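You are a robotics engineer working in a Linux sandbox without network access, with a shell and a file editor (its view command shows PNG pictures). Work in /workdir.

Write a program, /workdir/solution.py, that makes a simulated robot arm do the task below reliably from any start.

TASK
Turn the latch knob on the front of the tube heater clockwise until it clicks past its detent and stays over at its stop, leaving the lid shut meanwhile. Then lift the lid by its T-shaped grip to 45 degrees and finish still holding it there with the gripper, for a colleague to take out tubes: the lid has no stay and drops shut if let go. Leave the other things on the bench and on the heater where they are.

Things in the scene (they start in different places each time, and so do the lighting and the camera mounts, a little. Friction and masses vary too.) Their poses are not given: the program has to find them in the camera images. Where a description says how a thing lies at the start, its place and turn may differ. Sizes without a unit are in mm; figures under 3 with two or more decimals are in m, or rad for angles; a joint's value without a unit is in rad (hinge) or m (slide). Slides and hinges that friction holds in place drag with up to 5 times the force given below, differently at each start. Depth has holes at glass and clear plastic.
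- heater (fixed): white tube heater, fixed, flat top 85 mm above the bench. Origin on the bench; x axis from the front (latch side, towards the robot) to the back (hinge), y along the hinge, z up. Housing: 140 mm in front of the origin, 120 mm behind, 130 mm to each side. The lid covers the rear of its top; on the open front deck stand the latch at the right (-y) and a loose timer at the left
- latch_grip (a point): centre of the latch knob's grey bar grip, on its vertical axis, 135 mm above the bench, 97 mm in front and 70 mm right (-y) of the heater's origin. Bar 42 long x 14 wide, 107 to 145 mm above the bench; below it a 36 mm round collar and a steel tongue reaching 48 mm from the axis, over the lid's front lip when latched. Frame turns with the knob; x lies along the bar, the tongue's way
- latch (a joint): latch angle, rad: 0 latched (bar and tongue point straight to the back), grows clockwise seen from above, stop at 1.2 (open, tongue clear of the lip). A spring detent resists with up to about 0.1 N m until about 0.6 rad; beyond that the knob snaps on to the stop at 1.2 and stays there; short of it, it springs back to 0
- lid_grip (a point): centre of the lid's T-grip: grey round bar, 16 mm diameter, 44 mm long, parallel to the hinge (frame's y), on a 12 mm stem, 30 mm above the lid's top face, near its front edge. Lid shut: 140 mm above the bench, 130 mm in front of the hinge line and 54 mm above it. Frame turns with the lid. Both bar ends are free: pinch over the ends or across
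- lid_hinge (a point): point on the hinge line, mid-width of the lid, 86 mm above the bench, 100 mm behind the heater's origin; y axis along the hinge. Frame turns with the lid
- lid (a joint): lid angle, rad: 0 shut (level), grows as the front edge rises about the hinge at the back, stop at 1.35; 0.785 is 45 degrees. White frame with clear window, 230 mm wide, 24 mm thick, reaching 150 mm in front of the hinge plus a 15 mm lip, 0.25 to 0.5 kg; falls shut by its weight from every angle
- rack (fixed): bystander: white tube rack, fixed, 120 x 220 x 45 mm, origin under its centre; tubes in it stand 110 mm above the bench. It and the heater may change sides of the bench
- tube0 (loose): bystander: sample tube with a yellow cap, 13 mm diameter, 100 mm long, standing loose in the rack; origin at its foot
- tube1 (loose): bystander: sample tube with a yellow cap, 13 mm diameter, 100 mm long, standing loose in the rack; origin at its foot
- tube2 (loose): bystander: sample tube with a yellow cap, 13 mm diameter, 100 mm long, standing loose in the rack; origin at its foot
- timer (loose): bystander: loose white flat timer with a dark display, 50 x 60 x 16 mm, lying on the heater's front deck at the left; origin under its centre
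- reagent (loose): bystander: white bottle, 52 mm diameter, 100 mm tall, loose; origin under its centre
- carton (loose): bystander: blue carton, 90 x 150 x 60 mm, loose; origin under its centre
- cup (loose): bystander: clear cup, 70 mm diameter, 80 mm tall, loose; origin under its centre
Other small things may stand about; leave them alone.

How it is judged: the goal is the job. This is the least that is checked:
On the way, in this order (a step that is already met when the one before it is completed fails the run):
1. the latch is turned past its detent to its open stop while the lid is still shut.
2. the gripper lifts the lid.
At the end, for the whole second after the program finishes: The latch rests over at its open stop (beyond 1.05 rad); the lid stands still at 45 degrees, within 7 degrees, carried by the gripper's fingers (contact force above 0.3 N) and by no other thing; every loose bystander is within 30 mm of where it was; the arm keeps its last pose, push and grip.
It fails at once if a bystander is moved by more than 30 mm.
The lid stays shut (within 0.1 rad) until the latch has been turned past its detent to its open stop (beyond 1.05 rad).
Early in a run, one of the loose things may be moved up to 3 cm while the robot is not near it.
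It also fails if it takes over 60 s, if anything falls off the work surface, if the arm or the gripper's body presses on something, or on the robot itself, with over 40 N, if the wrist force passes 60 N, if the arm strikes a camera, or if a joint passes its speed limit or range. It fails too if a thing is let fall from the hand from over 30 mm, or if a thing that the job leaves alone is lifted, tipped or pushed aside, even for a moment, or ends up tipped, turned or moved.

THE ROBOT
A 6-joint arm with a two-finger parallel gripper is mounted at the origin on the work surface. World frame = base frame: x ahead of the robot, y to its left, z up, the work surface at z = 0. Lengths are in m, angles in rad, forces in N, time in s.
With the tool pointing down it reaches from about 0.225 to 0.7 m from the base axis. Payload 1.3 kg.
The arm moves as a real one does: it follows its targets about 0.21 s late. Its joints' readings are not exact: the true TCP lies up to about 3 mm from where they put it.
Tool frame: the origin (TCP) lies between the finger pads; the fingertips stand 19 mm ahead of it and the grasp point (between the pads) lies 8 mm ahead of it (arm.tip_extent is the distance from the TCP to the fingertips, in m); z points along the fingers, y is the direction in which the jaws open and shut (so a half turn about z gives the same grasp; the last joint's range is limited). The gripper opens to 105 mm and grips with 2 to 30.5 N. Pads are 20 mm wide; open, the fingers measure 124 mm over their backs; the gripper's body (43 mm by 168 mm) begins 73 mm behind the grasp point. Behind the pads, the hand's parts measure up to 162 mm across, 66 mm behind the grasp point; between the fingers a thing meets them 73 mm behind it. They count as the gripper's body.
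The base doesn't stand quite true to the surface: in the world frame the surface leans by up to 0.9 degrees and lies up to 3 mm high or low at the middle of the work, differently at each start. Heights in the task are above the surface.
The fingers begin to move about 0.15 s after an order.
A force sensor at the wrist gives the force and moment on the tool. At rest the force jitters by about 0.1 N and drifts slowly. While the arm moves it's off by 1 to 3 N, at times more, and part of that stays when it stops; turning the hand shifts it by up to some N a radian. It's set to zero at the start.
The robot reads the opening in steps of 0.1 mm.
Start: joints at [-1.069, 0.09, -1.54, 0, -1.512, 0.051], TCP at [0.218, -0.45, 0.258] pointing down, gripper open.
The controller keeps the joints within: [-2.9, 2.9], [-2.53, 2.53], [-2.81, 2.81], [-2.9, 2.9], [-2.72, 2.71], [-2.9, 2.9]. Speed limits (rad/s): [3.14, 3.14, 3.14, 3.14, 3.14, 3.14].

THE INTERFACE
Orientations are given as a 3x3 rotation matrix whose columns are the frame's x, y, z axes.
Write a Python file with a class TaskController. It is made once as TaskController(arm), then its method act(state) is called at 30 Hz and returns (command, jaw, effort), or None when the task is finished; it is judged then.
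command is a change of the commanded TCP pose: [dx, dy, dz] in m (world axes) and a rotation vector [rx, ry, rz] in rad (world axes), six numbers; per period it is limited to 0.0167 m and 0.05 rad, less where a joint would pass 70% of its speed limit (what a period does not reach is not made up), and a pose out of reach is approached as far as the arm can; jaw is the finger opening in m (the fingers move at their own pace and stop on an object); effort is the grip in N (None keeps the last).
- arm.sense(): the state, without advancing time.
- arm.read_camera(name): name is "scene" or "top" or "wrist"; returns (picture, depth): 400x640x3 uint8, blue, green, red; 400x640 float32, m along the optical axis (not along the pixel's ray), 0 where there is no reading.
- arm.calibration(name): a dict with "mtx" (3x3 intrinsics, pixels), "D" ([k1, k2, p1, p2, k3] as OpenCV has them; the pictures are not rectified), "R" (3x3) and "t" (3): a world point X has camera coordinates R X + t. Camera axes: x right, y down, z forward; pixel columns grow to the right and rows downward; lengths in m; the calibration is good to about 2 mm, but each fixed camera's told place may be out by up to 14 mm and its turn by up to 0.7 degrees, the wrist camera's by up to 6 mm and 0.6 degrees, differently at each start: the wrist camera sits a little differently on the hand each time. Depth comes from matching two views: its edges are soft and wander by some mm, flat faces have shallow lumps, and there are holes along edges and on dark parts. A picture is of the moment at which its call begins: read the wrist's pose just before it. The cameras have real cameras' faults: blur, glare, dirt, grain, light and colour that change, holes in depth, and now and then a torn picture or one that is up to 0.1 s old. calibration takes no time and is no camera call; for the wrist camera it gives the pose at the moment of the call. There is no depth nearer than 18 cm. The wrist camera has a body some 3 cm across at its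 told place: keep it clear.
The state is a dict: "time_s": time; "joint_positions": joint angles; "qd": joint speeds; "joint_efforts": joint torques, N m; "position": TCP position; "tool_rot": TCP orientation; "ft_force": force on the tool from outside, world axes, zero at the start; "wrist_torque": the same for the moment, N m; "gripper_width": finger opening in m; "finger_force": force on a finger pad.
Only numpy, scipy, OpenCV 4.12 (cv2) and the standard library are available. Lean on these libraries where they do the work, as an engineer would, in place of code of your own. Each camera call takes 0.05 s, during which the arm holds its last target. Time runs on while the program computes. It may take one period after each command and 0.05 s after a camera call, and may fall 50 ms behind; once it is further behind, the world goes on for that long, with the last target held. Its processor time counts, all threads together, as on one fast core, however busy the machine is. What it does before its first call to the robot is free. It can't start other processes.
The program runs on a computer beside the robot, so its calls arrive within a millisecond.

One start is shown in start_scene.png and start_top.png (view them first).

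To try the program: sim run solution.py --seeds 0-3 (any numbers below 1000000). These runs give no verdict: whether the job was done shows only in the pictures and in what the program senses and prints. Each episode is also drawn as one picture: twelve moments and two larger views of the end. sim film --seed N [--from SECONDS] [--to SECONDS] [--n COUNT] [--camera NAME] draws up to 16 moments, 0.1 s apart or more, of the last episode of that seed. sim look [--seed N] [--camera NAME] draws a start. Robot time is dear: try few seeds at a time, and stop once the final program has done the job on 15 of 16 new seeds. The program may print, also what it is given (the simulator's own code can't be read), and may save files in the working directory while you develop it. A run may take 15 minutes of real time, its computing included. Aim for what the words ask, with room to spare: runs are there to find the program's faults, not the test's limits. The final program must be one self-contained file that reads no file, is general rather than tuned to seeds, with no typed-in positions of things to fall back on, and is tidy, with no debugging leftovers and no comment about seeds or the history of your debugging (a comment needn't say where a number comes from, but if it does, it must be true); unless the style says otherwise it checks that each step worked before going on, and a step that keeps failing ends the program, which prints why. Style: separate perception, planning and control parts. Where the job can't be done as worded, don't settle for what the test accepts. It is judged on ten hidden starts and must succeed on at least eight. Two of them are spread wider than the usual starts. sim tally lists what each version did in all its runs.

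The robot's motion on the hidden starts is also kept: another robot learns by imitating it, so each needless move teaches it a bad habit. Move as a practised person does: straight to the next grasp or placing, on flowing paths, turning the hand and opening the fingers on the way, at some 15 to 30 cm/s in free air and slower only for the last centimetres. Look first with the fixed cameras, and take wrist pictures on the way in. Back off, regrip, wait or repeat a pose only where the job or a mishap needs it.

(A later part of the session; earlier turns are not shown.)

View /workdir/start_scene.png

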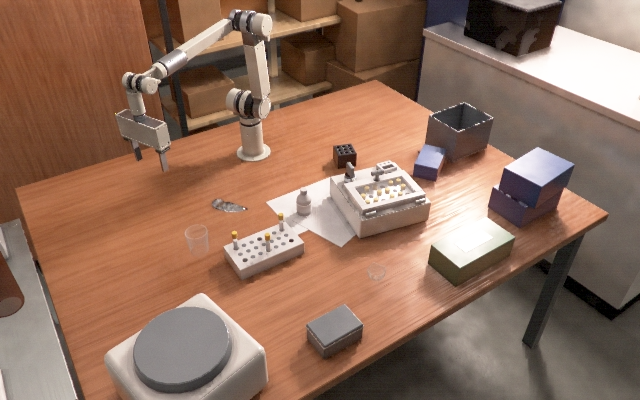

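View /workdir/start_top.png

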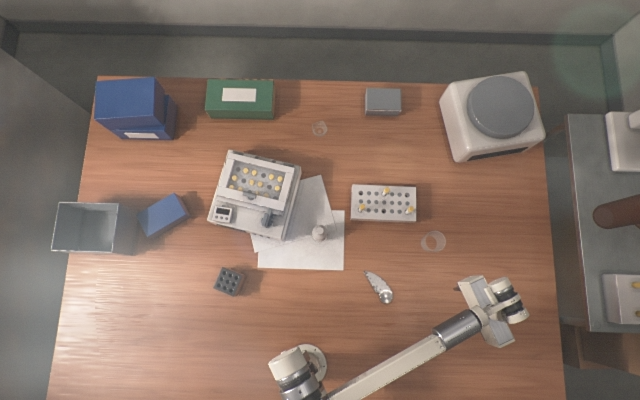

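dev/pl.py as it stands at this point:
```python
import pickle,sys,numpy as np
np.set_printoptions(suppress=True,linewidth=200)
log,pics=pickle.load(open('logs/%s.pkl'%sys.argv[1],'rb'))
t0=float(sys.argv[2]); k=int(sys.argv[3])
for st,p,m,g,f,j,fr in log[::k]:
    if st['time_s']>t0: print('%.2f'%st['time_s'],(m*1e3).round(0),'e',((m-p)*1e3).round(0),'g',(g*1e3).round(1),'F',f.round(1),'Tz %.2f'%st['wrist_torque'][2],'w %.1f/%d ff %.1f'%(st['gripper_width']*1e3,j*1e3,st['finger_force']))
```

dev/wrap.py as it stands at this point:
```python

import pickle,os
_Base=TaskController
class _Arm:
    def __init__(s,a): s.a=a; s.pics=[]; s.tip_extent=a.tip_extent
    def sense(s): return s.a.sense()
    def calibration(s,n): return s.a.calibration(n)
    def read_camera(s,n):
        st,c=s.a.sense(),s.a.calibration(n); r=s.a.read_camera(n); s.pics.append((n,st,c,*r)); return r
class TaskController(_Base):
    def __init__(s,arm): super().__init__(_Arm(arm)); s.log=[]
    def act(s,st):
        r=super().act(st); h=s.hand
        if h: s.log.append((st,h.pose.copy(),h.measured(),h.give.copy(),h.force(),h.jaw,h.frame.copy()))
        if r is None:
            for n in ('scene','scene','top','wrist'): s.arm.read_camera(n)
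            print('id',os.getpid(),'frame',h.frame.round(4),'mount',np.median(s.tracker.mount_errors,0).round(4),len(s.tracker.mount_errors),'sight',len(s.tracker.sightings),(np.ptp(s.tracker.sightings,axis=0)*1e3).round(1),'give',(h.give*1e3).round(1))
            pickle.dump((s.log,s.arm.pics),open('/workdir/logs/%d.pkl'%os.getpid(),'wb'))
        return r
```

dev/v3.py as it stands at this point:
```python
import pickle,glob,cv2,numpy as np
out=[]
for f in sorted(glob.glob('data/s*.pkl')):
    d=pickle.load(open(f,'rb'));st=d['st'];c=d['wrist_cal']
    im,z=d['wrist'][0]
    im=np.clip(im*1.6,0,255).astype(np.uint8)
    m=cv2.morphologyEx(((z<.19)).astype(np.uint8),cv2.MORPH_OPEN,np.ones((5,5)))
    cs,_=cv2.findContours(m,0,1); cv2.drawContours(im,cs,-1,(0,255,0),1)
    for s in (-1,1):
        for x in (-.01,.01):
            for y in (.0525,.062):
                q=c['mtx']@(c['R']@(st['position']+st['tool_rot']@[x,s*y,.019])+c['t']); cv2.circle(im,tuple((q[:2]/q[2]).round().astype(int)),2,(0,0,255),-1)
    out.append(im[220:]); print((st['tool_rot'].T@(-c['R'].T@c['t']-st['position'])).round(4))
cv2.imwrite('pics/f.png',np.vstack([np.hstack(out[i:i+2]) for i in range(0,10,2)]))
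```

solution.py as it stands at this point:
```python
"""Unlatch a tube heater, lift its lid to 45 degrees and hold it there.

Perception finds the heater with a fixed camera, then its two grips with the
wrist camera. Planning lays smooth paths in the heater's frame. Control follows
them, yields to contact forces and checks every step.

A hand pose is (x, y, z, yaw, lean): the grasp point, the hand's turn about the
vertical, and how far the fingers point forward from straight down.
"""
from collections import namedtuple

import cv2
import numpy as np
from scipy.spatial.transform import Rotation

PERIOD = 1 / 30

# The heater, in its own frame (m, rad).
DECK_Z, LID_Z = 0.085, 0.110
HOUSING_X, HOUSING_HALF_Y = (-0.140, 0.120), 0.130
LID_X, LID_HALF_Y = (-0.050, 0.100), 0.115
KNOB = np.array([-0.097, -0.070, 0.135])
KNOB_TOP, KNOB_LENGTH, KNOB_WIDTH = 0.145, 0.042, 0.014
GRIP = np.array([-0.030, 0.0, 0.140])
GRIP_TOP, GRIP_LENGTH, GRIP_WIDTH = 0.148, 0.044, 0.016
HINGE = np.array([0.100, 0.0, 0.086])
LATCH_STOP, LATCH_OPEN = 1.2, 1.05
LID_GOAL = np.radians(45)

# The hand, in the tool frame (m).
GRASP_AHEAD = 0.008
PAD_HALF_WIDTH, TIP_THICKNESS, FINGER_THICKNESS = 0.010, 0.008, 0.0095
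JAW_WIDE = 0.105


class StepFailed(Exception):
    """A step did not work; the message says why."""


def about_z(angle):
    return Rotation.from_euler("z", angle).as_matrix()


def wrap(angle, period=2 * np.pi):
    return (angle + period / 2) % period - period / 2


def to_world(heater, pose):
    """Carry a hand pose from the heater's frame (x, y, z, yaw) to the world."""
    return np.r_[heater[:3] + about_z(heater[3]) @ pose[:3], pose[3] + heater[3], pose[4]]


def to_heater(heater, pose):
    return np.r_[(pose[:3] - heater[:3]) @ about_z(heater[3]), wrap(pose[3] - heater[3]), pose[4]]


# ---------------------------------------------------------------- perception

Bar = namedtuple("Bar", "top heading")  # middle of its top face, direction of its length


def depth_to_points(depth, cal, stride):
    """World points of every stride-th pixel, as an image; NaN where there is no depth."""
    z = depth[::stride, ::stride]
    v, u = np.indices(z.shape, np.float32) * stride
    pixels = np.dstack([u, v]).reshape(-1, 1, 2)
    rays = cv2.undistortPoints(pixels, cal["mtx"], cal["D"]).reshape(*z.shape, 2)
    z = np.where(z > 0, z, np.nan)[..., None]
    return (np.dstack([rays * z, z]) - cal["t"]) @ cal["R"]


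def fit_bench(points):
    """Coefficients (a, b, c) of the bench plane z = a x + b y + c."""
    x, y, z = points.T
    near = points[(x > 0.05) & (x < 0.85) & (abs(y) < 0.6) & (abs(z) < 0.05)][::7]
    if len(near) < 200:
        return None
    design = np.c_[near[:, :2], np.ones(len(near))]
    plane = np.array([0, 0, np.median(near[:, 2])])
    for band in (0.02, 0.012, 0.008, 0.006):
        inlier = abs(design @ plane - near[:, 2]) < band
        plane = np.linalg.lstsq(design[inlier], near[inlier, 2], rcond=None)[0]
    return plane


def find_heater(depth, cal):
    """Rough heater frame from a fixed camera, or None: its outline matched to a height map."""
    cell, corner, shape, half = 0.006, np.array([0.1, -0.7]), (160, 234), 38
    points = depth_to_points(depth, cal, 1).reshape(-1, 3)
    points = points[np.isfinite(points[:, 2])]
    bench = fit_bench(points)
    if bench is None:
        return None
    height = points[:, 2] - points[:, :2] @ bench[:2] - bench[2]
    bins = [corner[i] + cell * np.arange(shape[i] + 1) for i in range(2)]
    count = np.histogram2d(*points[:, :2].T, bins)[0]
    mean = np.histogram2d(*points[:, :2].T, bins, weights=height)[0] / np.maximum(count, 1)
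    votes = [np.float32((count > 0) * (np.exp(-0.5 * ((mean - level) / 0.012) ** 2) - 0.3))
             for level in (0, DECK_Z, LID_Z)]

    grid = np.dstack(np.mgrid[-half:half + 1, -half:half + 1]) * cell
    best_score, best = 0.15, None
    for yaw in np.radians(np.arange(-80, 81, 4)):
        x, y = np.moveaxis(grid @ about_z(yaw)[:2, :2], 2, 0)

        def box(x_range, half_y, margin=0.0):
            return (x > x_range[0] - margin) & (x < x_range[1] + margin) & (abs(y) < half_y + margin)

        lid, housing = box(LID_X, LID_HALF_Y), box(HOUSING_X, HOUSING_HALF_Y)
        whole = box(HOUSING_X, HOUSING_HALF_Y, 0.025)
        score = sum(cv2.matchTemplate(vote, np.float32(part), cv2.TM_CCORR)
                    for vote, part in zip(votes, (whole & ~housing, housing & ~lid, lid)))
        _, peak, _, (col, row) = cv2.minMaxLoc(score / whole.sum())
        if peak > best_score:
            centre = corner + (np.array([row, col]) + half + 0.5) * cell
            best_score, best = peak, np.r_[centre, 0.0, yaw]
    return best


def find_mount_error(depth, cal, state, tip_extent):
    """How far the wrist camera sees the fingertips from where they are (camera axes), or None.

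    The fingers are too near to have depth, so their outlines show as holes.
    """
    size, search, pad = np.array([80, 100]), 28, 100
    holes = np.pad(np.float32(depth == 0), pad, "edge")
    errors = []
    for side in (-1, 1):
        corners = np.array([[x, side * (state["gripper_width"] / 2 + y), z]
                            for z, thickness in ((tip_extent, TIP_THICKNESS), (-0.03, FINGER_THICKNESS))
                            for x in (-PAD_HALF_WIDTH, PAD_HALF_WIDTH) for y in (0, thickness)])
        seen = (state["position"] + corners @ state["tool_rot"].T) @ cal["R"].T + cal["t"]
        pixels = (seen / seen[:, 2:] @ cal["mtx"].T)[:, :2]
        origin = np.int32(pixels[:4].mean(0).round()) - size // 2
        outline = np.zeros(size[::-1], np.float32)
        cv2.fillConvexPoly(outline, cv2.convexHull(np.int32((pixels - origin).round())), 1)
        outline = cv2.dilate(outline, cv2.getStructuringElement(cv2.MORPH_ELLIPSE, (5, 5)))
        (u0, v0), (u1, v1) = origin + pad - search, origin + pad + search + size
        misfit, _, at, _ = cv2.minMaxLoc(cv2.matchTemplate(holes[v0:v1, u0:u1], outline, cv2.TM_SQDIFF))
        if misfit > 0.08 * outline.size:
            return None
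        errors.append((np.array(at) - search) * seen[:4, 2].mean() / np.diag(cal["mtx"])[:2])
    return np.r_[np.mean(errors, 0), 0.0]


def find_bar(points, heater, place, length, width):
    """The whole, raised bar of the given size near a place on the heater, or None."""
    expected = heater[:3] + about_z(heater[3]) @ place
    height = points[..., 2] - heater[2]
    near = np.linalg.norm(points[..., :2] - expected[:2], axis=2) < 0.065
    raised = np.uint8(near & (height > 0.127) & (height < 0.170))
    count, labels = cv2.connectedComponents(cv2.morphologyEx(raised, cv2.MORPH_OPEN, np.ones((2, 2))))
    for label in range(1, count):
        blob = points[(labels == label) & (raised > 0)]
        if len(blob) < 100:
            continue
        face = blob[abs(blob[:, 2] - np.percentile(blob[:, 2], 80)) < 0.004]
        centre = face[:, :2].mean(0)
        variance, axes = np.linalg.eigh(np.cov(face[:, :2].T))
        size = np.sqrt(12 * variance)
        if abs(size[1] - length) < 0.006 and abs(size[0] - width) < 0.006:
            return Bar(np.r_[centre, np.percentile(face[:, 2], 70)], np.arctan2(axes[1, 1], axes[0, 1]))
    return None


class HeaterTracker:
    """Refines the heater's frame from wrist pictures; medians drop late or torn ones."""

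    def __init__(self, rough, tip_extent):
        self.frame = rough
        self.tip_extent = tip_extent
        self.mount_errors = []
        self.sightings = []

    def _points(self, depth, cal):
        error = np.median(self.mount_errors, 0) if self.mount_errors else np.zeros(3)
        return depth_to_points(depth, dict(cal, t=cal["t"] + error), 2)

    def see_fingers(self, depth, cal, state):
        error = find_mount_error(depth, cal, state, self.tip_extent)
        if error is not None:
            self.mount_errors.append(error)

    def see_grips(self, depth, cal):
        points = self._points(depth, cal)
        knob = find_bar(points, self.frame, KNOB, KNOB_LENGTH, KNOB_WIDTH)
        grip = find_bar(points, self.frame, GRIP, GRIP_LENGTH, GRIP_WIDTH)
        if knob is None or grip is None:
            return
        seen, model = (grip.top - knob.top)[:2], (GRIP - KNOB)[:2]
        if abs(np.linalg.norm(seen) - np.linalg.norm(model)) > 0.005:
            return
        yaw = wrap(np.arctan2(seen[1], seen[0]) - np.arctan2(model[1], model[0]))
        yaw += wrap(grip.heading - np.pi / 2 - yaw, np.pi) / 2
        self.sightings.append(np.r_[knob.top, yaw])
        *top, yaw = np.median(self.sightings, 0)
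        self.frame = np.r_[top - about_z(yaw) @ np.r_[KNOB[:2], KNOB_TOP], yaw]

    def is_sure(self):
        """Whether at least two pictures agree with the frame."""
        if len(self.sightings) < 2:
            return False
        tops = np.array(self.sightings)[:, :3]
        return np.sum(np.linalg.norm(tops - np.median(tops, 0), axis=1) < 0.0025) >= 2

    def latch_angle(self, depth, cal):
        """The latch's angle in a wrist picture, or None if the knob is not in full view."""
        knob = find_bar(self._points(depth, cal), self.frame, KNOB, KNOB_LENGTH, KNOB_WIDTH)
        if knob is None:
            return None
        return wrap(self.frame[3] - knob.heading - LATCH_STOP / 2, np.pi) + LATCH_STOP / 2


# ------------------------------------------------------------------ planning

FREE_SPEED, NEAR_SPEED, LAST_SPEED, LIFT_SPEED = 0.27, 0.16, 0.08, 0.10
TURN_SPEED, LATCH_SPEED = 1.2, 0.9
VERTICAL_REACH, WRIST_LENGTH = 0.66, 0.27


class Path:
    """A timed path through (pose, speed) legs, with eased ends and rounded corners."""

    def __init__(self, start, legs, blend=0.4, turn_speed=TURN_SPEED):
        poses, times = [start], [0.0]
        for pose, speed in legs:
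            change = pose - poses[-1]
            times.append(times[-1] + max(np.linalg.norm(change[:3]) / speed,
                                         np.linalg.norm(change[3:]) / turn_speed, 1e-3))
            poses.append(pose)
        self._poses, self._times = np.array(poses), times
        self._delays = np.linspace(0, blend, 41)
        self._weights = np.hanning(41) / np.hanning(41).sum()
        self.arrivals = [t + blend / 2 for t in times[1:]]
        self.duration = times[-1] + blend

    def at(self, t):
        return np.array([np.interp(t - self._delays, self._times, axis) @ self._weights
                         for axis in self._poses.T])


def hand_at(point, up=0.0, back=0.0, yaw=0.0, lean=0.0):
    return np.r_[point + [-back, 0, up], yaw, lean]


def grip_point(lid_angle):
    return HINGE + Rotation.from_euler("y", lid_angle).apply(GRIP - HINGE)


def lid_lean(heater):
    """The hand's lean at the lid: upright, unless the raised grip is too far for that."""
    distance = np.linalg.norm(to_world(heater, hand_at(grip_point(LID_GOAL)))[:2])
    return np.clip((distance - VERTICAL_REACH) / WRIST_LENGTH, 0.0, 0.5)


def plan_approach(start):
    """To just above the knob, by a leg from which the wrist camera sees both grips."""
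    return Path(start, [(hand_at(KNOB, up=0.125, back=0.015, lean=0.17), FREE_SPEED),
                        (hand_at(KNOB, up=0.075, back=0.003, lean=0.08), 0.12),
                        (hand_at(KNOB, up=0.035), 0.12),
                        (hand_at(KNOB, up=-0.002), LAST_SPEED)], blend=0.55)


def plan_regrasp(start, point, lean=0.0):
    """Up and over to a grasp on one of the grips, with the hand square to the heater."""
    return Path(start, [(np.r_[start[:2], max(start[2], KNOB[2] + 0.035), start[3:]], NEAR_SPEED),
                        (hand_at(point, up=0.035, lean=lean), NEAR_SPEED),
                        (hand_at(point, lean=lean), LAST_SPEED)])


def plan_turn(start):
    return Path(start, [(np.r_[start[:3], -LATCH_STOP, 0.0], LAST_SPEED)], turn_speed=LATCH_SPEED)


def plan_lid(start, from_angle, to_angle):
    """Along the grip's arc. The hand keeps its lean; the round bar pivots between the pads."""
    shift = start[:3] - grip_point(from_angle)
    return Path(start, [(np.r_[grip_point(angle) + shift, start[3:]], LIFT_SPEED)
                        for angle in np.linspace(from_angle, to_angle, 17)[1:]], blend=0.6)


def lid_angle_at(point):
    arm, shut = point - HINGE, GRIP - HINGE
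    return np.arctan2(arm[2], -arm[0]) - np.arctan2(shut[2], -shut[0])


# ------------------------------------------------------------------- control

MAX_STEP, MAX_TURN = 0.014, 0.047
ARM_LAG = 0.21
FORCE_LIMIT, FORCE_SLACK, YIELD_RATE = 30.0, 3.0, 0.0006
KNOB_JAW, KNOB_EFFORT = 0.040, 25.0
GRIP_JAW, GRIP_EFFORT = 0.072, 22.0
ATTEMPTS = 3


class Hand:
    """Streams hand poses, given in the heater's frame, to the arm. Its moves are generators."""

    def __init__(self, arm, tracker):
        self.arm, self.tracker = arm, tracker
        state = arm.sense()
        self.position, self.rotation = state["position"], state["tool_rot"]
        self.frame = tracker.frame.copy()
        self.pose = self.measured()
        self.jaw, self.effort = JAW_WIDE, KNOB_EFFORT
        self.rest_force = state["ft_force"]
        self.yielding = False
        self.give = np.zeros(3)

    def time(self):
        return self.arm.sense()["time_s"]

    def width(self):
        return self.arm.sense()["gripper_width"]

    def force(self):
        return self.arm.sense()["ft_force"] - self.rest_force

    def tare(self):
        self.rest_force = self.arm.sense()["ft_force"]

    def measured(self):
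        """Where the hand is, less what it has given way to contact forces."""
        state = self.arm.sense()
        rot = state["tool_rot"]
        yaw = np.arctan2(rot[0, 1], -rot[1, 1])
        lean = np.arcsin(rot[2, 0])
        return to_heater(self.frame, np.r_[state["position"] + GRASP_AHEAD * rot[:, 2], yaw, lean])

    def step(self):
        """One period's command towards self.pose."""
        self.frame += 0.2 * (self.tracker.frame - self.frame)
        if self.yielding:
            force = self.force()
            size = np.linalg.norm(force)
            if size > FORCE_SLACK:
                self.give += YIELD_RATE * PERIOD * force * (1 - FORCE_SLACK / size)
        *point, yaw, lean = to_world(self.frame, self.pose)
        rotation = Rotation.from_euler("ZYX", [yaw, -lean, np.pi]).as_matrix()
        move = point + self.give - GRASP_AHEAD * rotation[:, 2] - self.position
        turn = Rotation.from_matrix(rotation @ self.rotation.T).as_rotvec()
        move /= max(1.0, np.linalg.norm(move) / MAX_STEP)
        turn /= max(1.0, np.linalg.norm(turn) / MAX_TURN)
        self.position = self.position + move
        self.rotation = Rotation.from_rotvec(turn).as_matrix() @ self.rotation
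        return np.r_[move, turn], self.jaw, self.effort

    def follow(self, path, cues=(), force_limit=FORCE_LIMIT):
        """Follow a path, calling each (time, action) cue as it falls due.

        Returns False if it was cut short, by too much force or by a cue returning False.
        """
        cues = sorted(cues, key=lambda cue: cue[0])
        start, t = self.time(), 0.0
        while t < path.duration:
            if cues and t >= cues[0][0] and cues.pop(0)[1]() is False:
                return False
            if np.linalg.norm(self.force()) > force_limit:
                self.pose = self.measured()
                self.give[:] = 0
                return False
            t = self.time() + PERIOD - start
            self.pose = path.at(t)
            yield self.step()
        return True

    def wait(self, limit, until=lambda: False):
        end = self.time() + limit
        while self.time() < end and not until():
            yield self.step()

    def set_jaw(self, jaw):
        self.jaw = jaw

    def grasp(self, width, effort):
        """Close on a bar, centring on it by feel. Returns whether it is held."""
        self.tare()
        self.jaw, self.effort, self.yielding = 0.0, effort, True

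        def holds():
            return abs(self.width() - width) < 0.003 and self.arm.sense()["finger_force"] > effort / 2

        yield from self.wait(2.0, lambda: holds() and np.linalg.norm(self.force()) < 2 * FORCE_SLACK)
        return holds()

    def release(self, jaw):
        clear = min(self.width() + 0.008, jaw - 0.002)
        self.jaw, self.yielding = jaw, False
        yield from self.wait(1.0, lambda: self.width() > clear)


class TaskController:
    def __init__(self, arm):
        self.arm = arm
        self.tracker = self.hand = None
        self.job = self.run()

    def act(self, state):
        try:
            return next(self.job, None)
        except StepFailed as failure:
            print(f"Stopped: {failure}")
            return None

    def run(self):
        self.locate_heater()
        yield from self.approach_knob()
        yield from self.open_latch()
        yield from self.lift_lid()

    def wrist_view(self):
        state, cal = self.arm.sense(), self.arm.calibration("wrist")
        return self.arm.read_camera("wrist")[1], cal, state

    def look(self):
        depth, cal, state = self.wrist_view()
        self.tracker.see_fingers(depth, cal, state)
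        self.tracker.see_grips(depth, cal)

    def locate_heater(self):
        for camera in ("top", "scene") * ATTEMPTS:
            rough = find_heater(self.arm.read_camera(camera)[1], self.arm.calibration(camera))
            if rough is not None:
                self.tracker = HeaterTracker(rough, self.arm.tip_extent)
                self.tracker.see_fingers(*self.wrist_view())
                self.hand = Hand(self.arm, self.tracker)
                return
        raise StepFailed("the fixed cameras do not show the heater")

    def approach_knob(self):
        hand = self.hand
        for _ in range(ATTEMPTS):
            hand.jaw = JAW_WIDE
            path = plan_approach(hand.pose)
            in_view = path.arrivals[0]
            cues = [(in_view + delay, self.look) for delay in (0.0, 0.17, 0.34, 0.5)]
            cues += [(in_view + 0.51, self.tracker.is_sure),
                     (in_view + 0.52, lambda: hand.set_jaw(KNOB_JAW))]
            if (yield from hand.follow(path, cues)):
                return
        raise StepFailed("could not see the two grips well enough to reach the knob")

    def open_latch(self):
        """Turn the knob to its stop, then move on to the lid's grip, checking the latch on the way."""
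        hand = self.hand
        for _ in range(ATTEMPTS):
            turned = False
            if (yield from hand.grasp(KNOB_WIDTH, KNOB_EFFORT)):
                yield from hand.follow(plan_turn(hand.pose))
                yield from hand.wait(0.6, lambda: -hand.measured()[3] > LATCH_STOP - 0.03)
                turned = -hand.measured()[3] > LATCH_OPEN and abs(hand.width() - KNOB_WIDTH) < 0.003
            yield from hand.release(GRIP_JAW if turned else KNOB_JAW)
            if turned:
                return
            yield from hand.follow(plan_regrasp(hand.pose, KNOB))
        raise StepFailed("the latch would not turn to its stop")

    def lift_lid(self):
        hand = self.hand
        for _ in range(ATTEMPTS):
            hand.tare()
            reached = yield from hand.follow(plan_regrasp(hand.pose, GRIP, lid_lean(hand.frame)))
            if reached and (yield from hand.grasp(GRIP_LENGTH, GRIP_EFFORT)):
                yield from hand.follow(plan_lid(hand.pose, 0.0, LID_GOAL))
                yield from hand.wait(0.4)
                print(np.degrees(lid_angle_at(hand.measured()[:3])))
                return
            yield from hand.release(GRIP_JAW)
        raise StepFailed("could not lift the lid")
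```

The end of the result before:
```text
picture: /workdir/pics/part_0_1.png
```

```bash
cd /workdir; python3 - <<'E'
s=open('solution.py').read()
def rep(a,b):
    global s
    assert s.count(a)==1,a
    s=s.replace(a,b)
rep('''LATCH_STOP, LATCH_OPEN = 1.2, 1.05
LID_GOAL = np.radians(45)''','''LATCH_DETENT, LATCH_OPEN, LATCH_STOP = 0.6, 1.05, 1.2
LID_GOAL, LID_TOLERANCE = np.radians(45), np.radians(3)''')
rep('''    raised = np.uint8(near & (height > 0.127) & (height < 0.170))
''','''    near &= height < 0.175
    if near.sum() < 1000:
        return None
    raised = np.uint8(near & (height > np.percentile(height[near], 98.5) - 0.016))
''')
rep('''    """Refines the heater's frame from wrist pictures; medians drop late or torn ones."""
''','''    """Keeps the heater's frame and latch state from wrist pictures; medians drop late or torn ones."""
''')
rep('''        self.sightings = []

''','''        self.sightings = []
        self.unlatched = False

''')
rep('''        *top, yaw = np.median(self.sightings, 0)
        self.frame = np.r_[top - about_z(yaw) @ np.r_[KNOB[:2], KNOB_TOP], yaw]
''','''        *top, yaw = np.median(self.sightings, 0)
        self.frame = np.r_[top - about_z(yaw) @ np.r_[KNOB[:2], KNOB_TOP], yaw]
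        self._note_latch(knob)
''')
a=s.index('    def latch_angle'); b=s.index('# ------------------------------------------------------------------ planning')
s=s[:a]+'''    def see_latch(self, depth, cal):
        knob = find_bar(self._points(depth, cal), self.frame, KNOB, KNOB_LENGTH, KNOB_WIDTH)
        if knob is not None:
            self._note_latch(knob)

    def _note_latch(self, knob):
        """Left alone, the knob rests at one end of its travel or the other."""
        self.unlatched = wrap(self.frame[3] - knob.heading - LATCH_DETENT, np.pi) > 0

    def lid_angle(self, depth, cal):
        """The raised lid's angle from the side rails of its frame, or None if they are not seen."""
        points = self._points(depth, cal).reshape(-1, 3)
        x, y, z = ((points - self.frame[:3]) @ about_z(self.frame[3]) - HINGE).T
        radius = np.hypot(x, z)
        rails = (abs(abs(y) - 0.103) < 0.007) & (abs(radius - 0.1) < 0.04) & (z > 0.035)
        if rails.sum() < 100:
            return None
        return np.median(np.arctan2(z[rails], -x[rails]) - np.arcsin((LID_Z - HINGE[2]) / radius[rails]))


'''+s[b:]
rep('''VERTICAL_REACH, WRIST_LENGTH = 0.66, 0.27
''','''VERTICAL_REACH, WRIST_LENGTH = 0.66, 0.27
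HOP_Z = 0.188
''')
a=s.index('def plan_approach'); b=s.index('def plan_turn')
s=s[:a]+'''def rise_from(start):
    """The leg that takes the fingers straight up clear of the grips, if they are not yet."""
    return [(np.r_[start[:2], HOP_Z, start[3:]], NEAR_SPEED)] if start[2] < HOP_Z else []


def plan_to_knob(start):
    """To a grasp on the knob. The last three legs begin where the wrist camera sees both grips."""
    return Path(start, rise_from(start) + [
        (hand_at(KNOB, up=0.125, back=0.015, lean=0.17), FREE_SPEED),
        (hand_at(KNOB, up=0.075, back=0.003, lean=0.08), LOOK_SPEED),
        (hand_at(KNOB, up=0.035), LOOK_SPEED),
        (hand_at(KNOB, up=-0.003), LAST_SPEED)], blend=0.55)


def plan_to_grip(start, lean):
    """Up and over to a grasp on the ends of the lid's grip."""
    return Path(start, rise_from(start) + [
        (hand_at(GRIP, up=0.04, lean=lean), NEAR_SPEED),
        (hand_at(GRIP, up=-0.001, lean=lean), LAST_SPEED)], blend=0.5)


'''+s[b:]
rep('''FREE_SPEED, NEAR_SPEED, LAST_SPEED, LIFT_SPEED = 0.27, 0.16, 0.08, 0.10''','''FREE_SPEED, NEAR_SPEED, LOOK_SPEED, LAST_SPEED, LIFT_SPEED = 0.27, 0.18, 0.12, 0.09, 0.11''')
rep('''def hand_at(point, up=0.0, back=0.0, yaw=0.0, lean=0.0):
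    return np.r_[point + [-back, 0, up], yaw, lean]''','''def hand_at(point, up=0.0, back=0.0, lean=0.0):
    return np.r_[point + [-back, 0, up], 0.0, lean]''')
rep('''def lid_angle_at(point):
''','''def lid_angle_at(point):
    """The lid's angle when its grip is at the point."""
''')
s=s[:s.index('# ------------------------------------------------------------------- control')]+'''# ------------------------------------------------------------------- control

MAX_STEP, MAX_TURN = 0.014, 0.047
FORCE_LIMIT = 22.0
FORCE_SLACK = 6.0  # N: above the force sensor's own errors
YIELD_RATE = 0.0006  # m/s per N beyond the slack
KNOB_JAW, KNOB_EFFORT = 0.040, 25.0
GRIP_JAW, GRIP_EFFORT = 0.072, 22.0
ATTEMPTS = 3


class Hand:
    """Streams hand poses, given in the heater's frame, to the arm. Its moves are generators."""

    def __init__(self, arm, tracker):
        self.arm, self.tracker = arm, tracker
        state = arm.sense()
        self.position, self.rotation = state["position"], state["tool_rot"]
        self.frame = tracker.frame.copy()
        self.pose = self.measured()
        self.jaw, self.effort = JAW_WIDE, KNOB_EFFORT
        self.rest_force = np.zeros(3)
        self.yielding = False
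        self.give = np.zeros(3)

    def time(self):
        return self.arm.sense()["time_s"]

    def width(self):
        return self.arm.sense()["gripper_width"]

    def force(self):
        return self.arm.sense()["ft_force"] - self.rest_force

    def is_still(self):
        return np.abs(self.arm.sense()["qd"]).max() < 0.01

    def holds(self, width):
        return abs(self.width() - width) < 0.003 and self.arm.sense()["finger_force"] > self.effort / 2

    def measured(self):
        """The hand's pose in the heater's frame, by the joint readings."""
        state = self.arm.sense()
        rot = state["tool_rot"]
        yaw, lean = np.arctan2(rot[0, 1], -rot[1, 1]), np.arcsin(rot[2, 0])
        return to_heater(self.frame, np.r_[state["position"] + GRASP_AHEAD * rot[:, 2], yaw, lean])

    def step(self):
        """One period's command towards self.pose, easing in new estimates of the heater's frame."""
        self.frame += 0.17 * (self.tracker.frame - self.frame)
        force = self.force()
        if not self.yielding:
            self.give *= 0.95
        elif np.linalg.norm(force) > FORCE_SLACK:
            self.give += YIELD_RATE * PERIOD * force * (1 - FORCE_SLACK / np.linalg.norm(force))
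        *point, yaw, lean = to_world(self.frame, self.pose)
        rotation = Rotation.from_euler("ZYX", [yaw, -lean, np.pi]).as_matrix()
        move = point + self.give - GRASP_AHEAD * rotation[:, 2] - self.position
        turn = Rotation.from_matrix(rotation @ self.rotation.T).as_rotvec()
        move /= max(1.0, np.linalg.norm(move) / MAX_STEP)
        turn /= max(1.0, np.linalg.norm(turn) / MAX_TURN)
        self.position = self.position + move
        self.rotation = Rotation.from_rotvec(turn).as_matrix() @ self.rotation
        return np.r_[move, turn], self.jaw, self.effort

    def follow(self, path, cues=()):
        """Follow a path, calling each (time, action) cue as it falls due; stop if something resists."""
        cues = list(cues)
        start, t = self.time(), 0.0
        while t < path.duration:
            while cues and t >= cues[0][0]:
                cues.pop(0)[1]()
            if np.linalg.norm(self.force()) > FORCE_LIMIT:
                self.pose = self.measured()
                self.give[:] = 0
                yield from self.wait(0.5)
                raise StepFailed("the hand met too much resistance")
            t = self.time() + PERIOD - start
            self.pose = path.at(t)
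            yield self.step()

    def wait(self, limit, until=lambda: False):
        end = self.time() + limit
        while self.time() < end and not until():
            yield self.step()

    def grasp(self, name, width, effort):
        """Close on a bar; from here on the hand yields to it."""
        self.rest_force = self.arm.sense()["ft_force"]
        self.jaw, self.effort, self.yielding = 0.0, effort, True
        yield from self.wait(1.5, lambda: self.holds(width) and np.linalg.norm(self.force()) < 2 * FORCE_SLACK)
        if not self.holds(width):
            raise StepFailed(f"the fingers did not close on the {name}")

    def release(self, jaw):
        loose = min(self.width() + 0.003, jaw - 0.002)
        self.jaw, self.yielding, self.rest_force = jaw, False, np.zeros(3)
        yield from self.wait(1.0, lambda: self.width() > loose)


class TaskController:
    def __init__(self, arm):
        self.arm = arm
        self.tracker = self.hand = None
        self.job = self.run()

    def act(self, state):
        try:
            return next(self.job, None)
        except StepFailed as failure:
            print(f"Stopped: {failure}")
            return None

    def run(self):
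        self.locate_heater()
        for attempt in range(1, ATTEMPTS + 1):
            try:
                yield from self.reach_knob()
                if not self.tracker.unlatched:
                    yield from self.turn_knob()
                yield from self.reach_grip()
                yield from self.lift_lid()
                break
            except StepFailed as failure:
                yield from self.let_go()
                if attempt == ATTEMPTS:
                    raise
                print(f"Trying again: {failure}")
        yield from self.hold_lid()

    def wrist_view(self):
        cal = self.arm.calibration("wrist")
        return self.arm.read_camera("wrist")[1], cal

    def locate_heater(self):
        for camera in ("top", "scene") * ATTEMPTS:
            rough = find_heater(self.arm.read_camera(camera)[1], self.arm.calibration(camera))
            if rough is not None:
                self.tracker = HeaterTracker(rough, self.arm.tip_extent)
                self.hand = Hand(self.arm, self.tracker)
                return
        raise StepFailed("the fixed cameras do not show the heater")

    def reach_knob(self):
        """Go to the knob, fixing the heater's frame on the way in; stay above it if it is open."""
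        hand, tracker = self.hand, self.tracker

        def look():
            state, view = self.arm.sense(), self.wrist_view()
            tracker.see_fingers(*view, state)
            tracker.see_grips(*view)

        def commit():
            if not tracker.is_sure():
                raise StepFailed("the wrist camera does not show the knob and the lid's grip")
            if tracker.unlatched:
                path.duration = 0.0
            hand.jaw = KNOB_JAW

        hand.jaw = JAW_WIDE
        path = plan_to_knob(hand.pose)
        in_view = path.arrivals[-4]
        looks = [(in_view + delay, look) for delay in (0.05, 0.2, 0.35, 0.5)]
        yield from hand.follow(path, looks + [(in_view + 0.5, commit)])

    def turn_knob(self):
        hand = self.hand
        yield from hand.grasp("knob", KNOB_WIDTH, KNOB_EFFORT)
        yield from hand.follow(plan_turn(hand.pose))
        yield from hand.wait(0.6, lambda: -hand.measured()[3] > LATCH_STOP - 0.03)
        if -hand.measured()[3] < LATCH_OPEN or not hand.holds(KNOB_WIDTH):
            raise StepFailed("the knob did not turn to its stop")
        self.tracker.unlatched = True
        yield from hand.release(GRIP_JAW)

    def reach_grip(self):
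        """Go to the lid's grip, checking on the way that the latch has stayed over."""
        hand = self.hand

        def check_latch():
            self.tracker.see_latch(*self.wrist_view())
            if not self.tracker.unlatched:
                raise StepFailed("the latch sprang back")

        hand.jaw = GRIP_JAW
        path = plan_to_grip(hand.pose, lid_lean(hand.frame))
        yield from hand.follow(path, [(path.arrivals[0] + 0.35, check_latch)])

    def lift_lid(self):
        hand = self.hand
        yield from hand.grasp("lid's grip", GRIP_LENGTH, GRIP_EFFORT)
        yield from hand.follow(plan_lid(hand.pose, 0.0, LID_GOAL))
        if not hand.holds(GRIP_LENGTH):
            raise StepFailed("the lid slipped from the fingers")

    def hold_lid(self):
        """Come to rest, and trim the lid's angle if the wrist camera shows it is off."""
        hand = self.hand
        for _ in range(ATTEMPTS):
            hand.yielding = False
            yield from hand.wait(0.8, hand.is_still)
            if not hand.holds(GRIP_LENGTH):
                raise StepFailed("the lid slipped from the fingers")
            angle = self.tracker.lid_angle(*self.wrist_view())
            if angle is None:
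                angle = lid_angle_at(hand.measured()[:3])
            if abs(angle - LID_GOAL) < LID_TOLERANCE:
                print(f"Done: latch open, lid held at {np.degrees(angle):.1f} degrees")
                return
            hand.yielding = True
            yield from hand.follow(plan_lid(hand.pose, angle, LID_GOAL))
        raise StepFailed("the lid is held but will not settle at 45 degrees")

    def let_go(self):
        """After a failed step: put the lid down if it is held, and free the fingers."""
        hand = self.hand
        if hand.holds(GRIP_LENGTH):
            yield from hand.follow(plan_lid(hand.pose, max(lid_angle_at(hand.pose[:3]), 0.0), 0.0))
            yield from hand.wait(0.8, hand.is_still)
        yield from hand.release(GRIP_JAW)
'''
rep('''        if not self.yielding:
            self.give *= 0.95
        elif np.linalg.norm(force) > FORCE_SLACK:''','''        if self.jaw > 0:
            self.give *= 0.95
        elif self.yielding and np.linalg.norm(force) > FORCE_SLACK:''')
open('solution.py','w').write(s)
E
cat > dev/wrap.py <<'E'

import pickle,os
_Base=TaskController
class _Arm:
    def __init__(s,a): s.a=a; s.pics=[]; s.tip_extent=a.tip_extent
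    def sense(s): return s.a.sense()
    def calibration(s,n): return s.a.calibration(n)
    def read_camera(s,n):
        st,c=s.a.sense(),s.a.calibration(n); r=s.a.read_camera(n); s.pics.append((n,st,c,*r)); return r
def _sl(self,d,c):
    k=find_bar(self._points(d,c),self.frame,KNOB,KNOB_LENGTH,KNOB_WIDTH)
    print('latch seen',None if k is None else round(wrap(self.frame[3]-k.heading-.6,np.pi)+.6,2)); _o(self,d,c)
_o=HeaterTracker.see_latch; HeaterTracker.see_latch=_sl
class TaskController(_Base):
    def __init__(s,arm): super().__init__(_Arm(arm)); s.log=[]; s.extra=0
    def act(s,st):
        r=super().act(st); h=s.hand
        if h: s.log.append((st,h.pose.copy(),h.measured(),h.give.copy(),h.force(),h.jaw,h.frame.copy()))
        if r is None:
            s.extra+=1
            if s.extra<35: return np.zeros(6),h.jaw,None
            a=s.tracker.lid_angle(*s.wrist_view())
            print('later',a and np.degrees(a).round(1),'by hand',np.degrees(lid_angle_at(h.measured()[:3])).round(1),'id',os.getpid(),'frame',h.frame.round(3),'mount',np.median(s.tracker.mount_errors,0).round(4),len(s.tracker.mount_errors),'sight',len(s.tracker.sightings),(np.ptp(s.tracker.sightings,axis=0)*1e3).round(1),'give',(h.give*1e3).round(1))
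            pickle.dump((s.log,s.arm.pics),open('/workdir/logs/%d.pkl'%os.getpid(),'wb'))
        return r
E
rm logs/*; cat solution.py dev/wrap.py > dev/run.py; sim run dev/run.py --seeds 2-5
python3 - <<'E'
import sys,pickle,glob,numpy as np
sys.path.insert(0,'.')
import solution as S
src=open('solution.py').read().replace('best_score, best = 0.15, None','best_score, best = -1, None').replace('    return best\n','    return best,best_score\n')
ns={};exec(src,ns)
for f in sorted(glob.glob('data/s*.pkl')):
    d=pickle.load(open(f,'rb')); o=[]
    for cam in ('top','scene'):
        z=d[cam][0][1].copy();c=d[cam+'_cal']; b,s=ns['find_heater'](z,c)
        P=S.depth_to_points(z,c,1); z[np.linalg.norm(P[...,:2]-b[:2],axis=2)<.2]=0
        o+=[s,ns['find_heater'](z,c)[1]]
    print(np.round(o,3))
E
```

```text
seed 2: ran (13.9 s, 0.07 s of it while the program computed)
  peaks (forces smoothed over 0.04 s; joint_speed as a share of its limit): {'wrist_N': 9.18, 'joint_speed': 0.41}
  printed:
    latch seen 1.19
    Done: latch open, lid held at 43.2 degrees
    later 43.7 by hand 45.0 id 9446 frame [ 0.563  0.193  0.001 -0.239] mount [0.0002 0.0042 0.    ] 4 sight 4 [ 1.8  0.7  0.2 11.5] give [-0.4  0.2 -0. ]
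seed 3: ran (12.31 s, 0.07 s of it while the program computed)
  peaks (forces smoothed over 0.04 s; joint_speed as a share of its limit): {'wrist_N': 10.54, 'joint_speed': 0.36}
  printed:
    latch seen 1.2
    Done: latch open, lid held at 45.1 degrees
    later 45.2 by hand 44.9 id 9451 frame [ 0.547 -0.211 -0.001  0.078] mount [-0.0012  0.0012  0.    ] 4 sight 4 [ 2.9  0.5  0.2 13.5] give [-0.4  0.   0. ]
seed 4: ran (13.82 s, 0.08 s of it while the program computed)
  peaks (forces smoothed over 0.04 s; joint_speed as a share of its limit): {'wrist_N': 9.62, 'joint_speed': 0.39}
  printed:
    latch seen 1.19
    Done: latch open, lid held at 43.3 degrees
    later 43.3 by hand 44.5 id 9450 frame [ 0.616  0.214  0.002 -0.221] mount [ 0.     -0.0027  0.    ] 4 sight 3 [ 1.7  0.3  0.4 18.6] give [-1.  -1.1 -0. ]
seed 5: ran (12.28 s, 0.05 s of it while the program computed)
  peaks (forces smoothed over 0.04 s; joint_speed as a share of its limit): {'wrist_N': 7.57, 'joint_speed': 0.37}
  printed:
    latch seen 1.19
    Done: latch open, lid held at 43.4 degrees
    later 43.4 by hand 44.2 id 9449 frame [ 0.545 -0.215 -0.004 -0.103] mount [ 0.0008 -0.0049  0.    ] 4 sight 4 [ 1.9  0.3  0.3 17.1] give [-0.3 -0.4 -0. ]
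seed 2 drawn, picture: /workdir/pics/film_18_2.png
seed 3 drawn, picture: /workdir/pics/film_18_3.png
seed 4 drawn, picture: /workdir/pics/film_18_4.png
seed 5 drawn, picture: /workdir/pics/film_18_5.png
4 run
[0.3   0.086 0.236 0.081]
[0.317 0.084 0.164 0.053]
[0.303 0.088 0.251 0.083]
[0.297 0.086 0.104 0.061]
[0.312 0.088 0.237 0.088]
[0.3   0.089 0.187 0.05 ]
[0.3   0.089 0.162 0.056]
[0.308 0.087 0.172 0.041]
[0.308 0.089 0.235 0.089]
[0.29  0.091 0.232 0.089]
```

```bash
cd /workdir; python3 dev/pl.py 9446 10.8 4 | cut -c1-150; python3 - <<'E'
s=open('solution.py').read()
def rep(a,b):
    global s
    assert s.count(a)==1,a
    s=s.replace(a,b)
rep('''        if knob is None or grip is None:
            return
''','''        if knob is None or grip is None:
            for bar, place in ((knob, KNOB), (grip, GRIP)):
                if bar is not None and not self.sightings:  # centre the view, to bring in the other
                    self.frame = np.r_[(bar.top - about_z(self.frame[3]) @ place)[:2], self.frame[2:]]
            return
''')
rep('''        """Follow a path, calling each (time, action) cue as it falls due; stop if something resists."""''',
'''        """Follow a path, calling each (time, action) cue as it falls due.

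        A cue that returns True ends the move there. Too much force fails it.
        """''')
rep('''                cues.pop(0)[1]()
''','''                if cues.pop(0)[1]():
                    return
''')
rep('''            if tracker.unlatched:
                path.duration = 0.0
            hand.jaw = KNOB_JAW
''','''            hand.jaw = KNOB_JAW
            return tracker.unlatched
''')
rep('''        if self.jaw > 0:
            self.give *= 0.95
''','''        if self.jaw > 0:  # nothing is held: drift back onto the planned path
            self.give *= 0.95
''')
rep('''    def see_grips(self, depth, cal):
''','''    def see_grips(self, depth, cal):
        """Place the heater by the knob and the lid's grip."""
''')
open('solution.py','w').write(s)
E
mk(){ (cat solution.py; echo "$2"; cat dev/wrap.py) > dev/$1.py; }
mk fa '
VERTICAL_REACH=.52
_f=find_heater
def find_heater(d,c): return _f(d,c)+[-.032,.015,0,.08]
'
mk fb '
_p=plan_turn; _n=[0]
def plan_turn(start):
    _n[0]+=1
    return _p(start) if _n[0]>1 else Path(start,[(np.r_[start[:3],-.4,0],.1)])
_l=plan_lid; _m=[0]
def plan_lid(start,a,b):
    _m[0]+=1
    return _l(start,a,b-.15*(_m[0]==1))
'
mk fc '
_g=plan_to_grip; _n=[0]
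def plan_to_grip(start,lean):
    _n[0]+=1; p=_g(start,lean)
    if _n[0]==1: p._poses[-1,2]+=.03
    return p
'
sim run dev/fa.py --seeds 10; sim run dev/fb.py --seeds 11; sim run dev/fc.py --seeds 12
```

```text
10.90 [ 41.  -0. 214.   5.  -5.] e [-5. -0. -2.  5. -5.] g [-0.4  0.2 -0. ] F [-5.2 -0.7  2.9] Tz 0.27 w 43.9/0 ff 22.0
11.03 [ 43.  -0. 214.   4.  -4.] e [-3. -0. -1.  4. -4.] g [-0.4  0.2 -0. ] F [-5.1 -0.9  2.3] Tz 0.32 w 43.9/0 ff 22.0
11.17 [ 44.  -0. 215.   3.  -2.] e [-2. -0. -0.  3. -2.] g [-0.4  0.2 -0. ] F [-4.8  0.2  1.6] Tz 0.41 w 43.9/0 ff 22.0
11.30 [ 45.  -0. 215.   3.  -1.] e [-2. -0.  0.  3. -1.] g [-0.4  0.2 -0. ] F [-4.7  0.7  1.4] Tz 0.45 w 43.9/0 ff 22.0
11.48 [ 46.  -0. 216.   2.   1.] e [-1. -0.  0.  2.  1.] g [-0.4  0.2 -0. ] F [-4.1  0.7  0.6] Tz 0.48 w 43.9/0 ff 22.0
11.62 [ 46.  -0. 216.   2.   1.] e [-0. -0.  1.  2.  1.] g [-0.4  0.2 -0. ] F [-3.9  1.  -0.1] Tz 0.49 w 43.9/0 ff 22.0
11.75 [ 46.  -0. 216.   2.   2.] e [-0. -0.  1.  2.  2.] g [-0.4  0.2 -0. ] F [-3.8  0.8 -0.2] Tz 0.55 w 43.9/0 ff 22.0
11.88 [ 46.  -0. 216.   1.   2.] e [-0. -0.  1.  1.  2.] g [-0.4  0.2 -0. ] F [-3.6  0.8 -0.5] Tz 0.58 w 43.9/0 ff 22.0
12.02 [ 46.  -0. 216.   1.   2.] e [-0. -0.  1.  1.  2.] g [-0.4  0.2 -0. ] F [-3.6  0.9 -0.8] Tz 0.61 w 43.9/0 ff 22.0
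12.15 [ 46.  -0. 216.   1.   2.] e [-0. -0.  1.  1.  2.] g [-0.4  0.2 -0. ] F [-3.4  1.1 -0.7] Tz 0.65 w 43.9/0 ff 22.0
12.28 [ 46.  -0. 216.   0.   2.] e [ 0. -0.  1.  0.  2.] g [-0.4  0.2 -0. ] F [-3.1  0.6 -1. ] Tz 0.64 w 43.9/0 ff 22.0
12.42 [ 46.  -0. 216.   0.   2.] e [ 0. -0.  1.  0.  2.] g [-0.4  0.2 -0. ] F [-3.   0.9 -1.3] Tz 0.65 w 43.9/0 ff 22.0
12.55 [ 46.  -0. 216.   0.   2.] e [ 0. -0.  1.  0.  2.] g [-0.4  0.2 -0. ] F [-3.2  0.6 -1.5] Tz 0.65 w 43.9/0 ff 22.0
seed 10: ran (14.83 s, 0.07 s of it while the program computed)
  peaks (forces smoothed over 0.04 s; joint_speed as a share of its limit): {'wrist_N': 11.82, 'joint_speed': 0.29}
  printed:
    Trying again: the wrist camera does not show the knob and the lid's grip
    latch seen 1.21
    Done: latch open, lid held at 43.7 degrees
    later 43.8 by hand 44.9 id 13470 frame [ 0.619  0.192  0.    -0.181] mount [-0.0043  0.0026  0.    ] 8 sight 5 [ 1.3  0.7  0.1 31.1] give [-0.8 -0.1  0.7]
seed 10 drawn, picture: /workdir/pics/film_19_10.png
1 run
seed 11: ran (18.94 s, 0.06 s of it while the program computed)
  peaks (forces smoothed over 0.04 s; joint_speed as a share of its limit): {'wrist_N': 9.28, 'joint_speed': 0.41}
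  printed:
    Trying again: the knob did not turn to its stop
    latch seen 1.2
    Done: latch open, lid held at 45.0 degrees
    later 45.1 by hand 45.4 id 14791 frame [ 0.55   0.211 -0.005 -0.263] mount [0.0016 0.0036 0.    ] 8 sight 8 [ 2.5  1.1  0.3 21.9] give [-0.7 -0.4 -0. ]
seed 11 drawn, picture: /workdir/pics/film_20_11.png
1 run
seed 12: ran (17.04 s, 0.06 s of it while the program computed)
  peaks (forces smoothed over 0.04 s; joint_speed as a share of its limit): {'wrist_N': 10.79, 'joint_speed': 0.37}
  printed:
    latch seen 1.21
    Trying again: the fingers did not close on the lid's grip
    latch seen None
    Done: latch open, lid held at 44.1 degrees
    later 44.3 by hand 45.1 id 16113 frame [ 0.571 -0.224  0.009 -0.171] mount [-0.002  0.     0.   ] 8 sight 8 [ 2.9  0.7  0.5 13.7] give [-0.1  0.1  0. ]
seed 12 drawn, picture: /workdir/pics/film_21_12.png
1 run
```

```bash
cd /workdir; python3 - <<'E'
s=open('solution.py').read()
def rep(a,b,n=1):
    global s
    assert s.count(a)==n,a
    s=s.replace(a,b)
rep('''FORCE_SLACK = 6.0  # N: above the force sensor's own errors
YIELD_RATE = 0.0006  # m/s per N beyond the slack
''','''FORCE_SLACK, TWIST_SLACK = 6.0, 0.2  # N, N m: loads that the hand does not yield to
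YIELD_RATE, TWIST_RATE = 0.0006, 0.04  # m/s per N, rad/s per N m beyond the slack
''')
rep('''        self.rest_force = np.zeros(3)
        self.yielding = False
        self.give = np.zeros(3)
''','''        self.rest_force, self.rest_twist = np.zeros(3), 0.0
        self.yielding = False
        self.give = np.zeros(5)  # what yielding has added to the pose, in world axes
''')
rep('''    def is_still(self):
        return np.abs(self.arm.sense()["qd"]).max() < 0.01

''','''    def twist(self):
        return self.arm.sense()["wrist_torque"][2] - self.rest_twist

''')
rep('''        force = self.force()
        if self.jaw''','''        if self.jaw''')
rep('''        elif self.yielding and np.linalg.norm(force) > FORCE_SLACK:
            self.give += YIELD_RATE * PERIOD * force * (1 - FORCE_SLACK / np.linalg.norm(force))
        *point, yaw, lean = to_world(self.frame, self.pose)
''','''        elif self.yielding:
            self.give[:3] += YIELD_RATE * PERIOD * excess(self.force(), FORCE_SLACK)
            self.give[3] += TWIST_RATE * PERIOD * excess(self.twist(), TWIST_SLACK)
        *point, yaw, lean = to_world(self.frame, self.pose) + self.give
''')
rep("point + self.give - GRASP","point - GRASP")
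rep('''class Hand:
''','''def excess(load, slack):
    """The part of a load that goes beyond the slack."""
    return load * (1 - slack / max(np.linalg.norm(load), slack))


class Hand:
''')
rep('''    def grasp(self''','''    def settle(self):
        """Stop yielding and wait, for 1.6 s at most, until the hand has come to rest."""
        self.yielding = False
        for _ in range(8):
            before = self.measured()[:3]
            yield from self.wait(0.2)
            if np.linalg.norm(self.measured()[:3] - before) < 0.0004:
                return

    def grasp(self''')
rep('''        self.rest_force = self.arm.sense()["ft_force"]
''','''        state = self.arm.sense()
        self.rest_force, self.rest_twist = state["ft_force"], state["wrist_torque"][2]
''')
rep('''            hand.yielding = False
            yield from hand.wait(0.8, hand.is_still)
''','''            yield from hand.settle()
''')
rep("yield from hand.wait(0.8, hand.is_still)","yield from hand.settle()")
open('solution.py','w').write(s)
E
cat solution.py dev/wrap.py > dev/run.py; rm logs/*; sim run dev/run.py --seeds 2; python3 dev/pl.py $(basename logs/* .pkl) 8.5 5 | cut -c1-170
```

```text
seed 2: ran (14.2 s, 0.07 s of it while the program computed)
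  peaks (forces smoothed over 0.04 s; joint_speed as a share of its limit): {'wrist_N': 9.18, 'joint_speed': 0.41}
  printed:
    latch seen 1.19
    Done: latch open, lid held at 43.5 degrees
    later 43.7 by hand 45.0 id 17452 frame [ 0.563  0.193  0.001 -0.239] mount [0.0002 0.0042 0.    ] 4 sight 4 [ 1.8  0.7  0.2 11.5] give [-0.4  0.2 -0.   1.8  0. ]
seed 2 drawn, picture: /workdir/pics/film_22_2.png
1 run
8.53 [-29.  -2. 172. -25.  10.] e [  1.  -2.  26. -25.  10.] g [-0. -0.  0.  0.  0.] F [0.4 1.4 0.4] Tz -0.01 w 72.0/72 ff 0.0
8.70 [-28.  -1. 157.  -7.   9.] e [ 2. -1. 18. -7.  9.] g [-0. -0.  0.  0.  0.] F [ 0.3  1.  -0.2] Tz -0.00 w 72.0/72 ff 0.0
8.87 [-29.  -1. 145.  -2.   4.] e [ 1. -1.  6. -2.  4.] g [-0. -0.  0.  0.  0.] F [0.1 1.3 0.2] Tz -0.01 w 72.0/72 ff 0.0
9.03 [-29.  -0. 142.  -0.   3.] e [ 1. -0.  3. -0.  3.] g [-0. -0.  0.  0.  0.] F [-0.6 -0.1  0. ] Tz -0.01 w 72.0/0 ff 0.0
9.20 [-29.  -0. 141.  -0.   3.] e [ 1. -0.  2. -0.  3.] g [-0. -0.  0.  0.  0.] F [-0.4 -0.1  0.2] Tz 0.00 w 47.3/0 ff 0.0
9.37 [-29.   1. 141.   0.   4.] e [0. 1. 1. 0. 4.] g [-0. -0.  0.  0.  0.] F [1.1 1.7 0.3] Tz -0.05 w 43.9/0 ff 22.0
9.53 [-29.   1. 141.   0.   4.] e [-2.  1. -4.  0.  4.] g [-0. -0.  0.  0.  0.] F [2.9 3.5 0.1] Tz -0.07 w 43.9/0 ff 22.0
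9.70 [-29.   1. 142.   1.   1.] e [-10.   1. -17.   1.   1.] g [ 0.1  0.1 -0.1  0.   0. ] F [ 6.   3.  -5.1] Tz -0.19 w 43.9/0 ff 22.0
9.87 [-25.   1. 150.   6.  -5.] e [-16.   1. -24.   6.  -5.] g [ 0.2  0.2 -0.3  0.   0. ] F [ 2.6  4.4 -5.8] Tz 0.13 w 43.9/0 ff 22.0
10.03 [-18.   1. 163.   7.  -9.] e [-21.   1. -23.   7.  -9.] g [ 0.2  0.2 -0.3  0.1  0. ] F [-3.7  3.7 -1.8] Tz 0.24 w 43.9/0 ff 22.0
10.20 [ -7.   0. 178.   7. -10.] e [-24.   0. -21.   7. -10.] g [ 0.2  0.2 -0.3  0.4  0. ] F [-7.5  1.1  0.9] Tz 0.24 w 43.9/0 ff 22.0
10.37 [  7.   0. 191.   7. -10.] e [-25.   0. -17.   7. -10.] g [-0.   0.2 -0.2  0.7  0. ] F [-8.5 -0.6  3.1] Tz 0.26 w 43.9/0 ff 22.0
10.53 [ 22.  -0. 203.   6.  -7.] e [-21.  -0. -11.   6.  -7.] g [-0.3  0.2 -0.1  1.1  0. ] F [-7.3 -0.6  3.1] Tz 0.27 w 43.9/0 ff 22.0
10.70 [ 35.  -0. 210.   6.  -5.] e [-12.  -0.  -5.   6.  -5.] g [-0.4  0.2 -0.1  1.5  0. ] F [-5.2 -0.   2.9] Tz 0.27 w 43.9/0 ff 22.0
10.87 [ 41.  -0. 213.   6.  -5.] e [-6. -0. -2.  6. -5.] g [-0.4  0.2 -0.   1.8  0. ] F [-5.6 -0.8  2.6] Tz 0.25 w 43.9/0 ff 22.0
11.03 [ 43.  -0. 214.   5.  -3.] e [-3. -0. -1.  5. -3.] g [-0.4  0.2 -0.   1.8  0. ] F [-4.9 -0.8  2.2] Tz 0.30 w 43.9/0 ff 22.0
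11.20 [ 44.  -0. 215.   5.  -1.] e [-2. -0. -0.  5. -1.] g [-0.4  0.2 -0.   1.8  0. ] F [-4.8  0.5  1.8] Tz 0.41 w 43.9/0 ff 22.0
11.37 [ 45.  -0. 215.   4.  -1.] e [-1. -0.  0.  4. -1.] g [-0.4  0.2 -0.   1.8  0. ] F [-4.3  0.5  0.9] Tz 0.46 w 43.9/0 ff 22.0
11.53 [ 46.  -0. 216.   4.   1.] e [-1. -0.  1.  4.  1.] g [-0.4  0.2 -0.   1.8  0. ] F [-4.3  0.7  0.2] Tz 0.42 w 43.9/0 ff 22.0
11.75 [ 46.  -0. 216.   3.   2.] e [-0. -0.  1.  3.  2.] g [-0.4  0.2 -0.   1.8  0. ] F [-3.6  1.  -0.2] Tz 0.45 w 43.9/0 ff 22.0
11.92 [ 46.  -0. 216.   3.   2.] e [-0. -0.  1.  3.  2.] g [-0.4  0.2 -0.   1.8  0. ] F [-3.9  1.2 -0.3] Tz 0.52 w 43.9/0 ff 22.0
12.08 [ 46.  -0. 216.   2.   2.] e [-0. -0.  1.  2.  2.] g [-0.4  0.2 -0.   1.8  0. ] F [-3.3  0.7 -0.6] Tz 0.53 w 43.9/0 ff 22.0
12.25 [ 46.  -0. 216.   2.   2.] e [ 0. -0.  1.  2.  2.] g [-0.4  0.2 -0.   1.8  0. ] F [-3.2  1.  -1.1] Tz 0.55 w 43.9/0 ff 22.0
12.42 [ 46.  -0. 216.   2.   2.] e [ 0. -0.  1.  2.  2.] g [-0.4  0.2 -0.   1.8  0. ] F [-3.1  1.  -1.4] Tz 0.58 w 43.9/0 ff 22.0
12.58 [ 46.  -0. 216.   2.   2.] e [ 0. -0.  1.  2.  2.] g [-0.4  0.2 -0.   1.8  0. ] F [-3.2  0.7 -1.5] Tz 0.59 w 43.9/0 ff 22.0
12.75 [ 46.  -0. 216.   2.   2.] e [ 0. -0.  1.  2.  2.] g [-0.4  0.2 -0.   1.8  0. ] F [-3.1  0.8 -1.7] Tz 0.60 w 43.9/0 ff 22.0
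```

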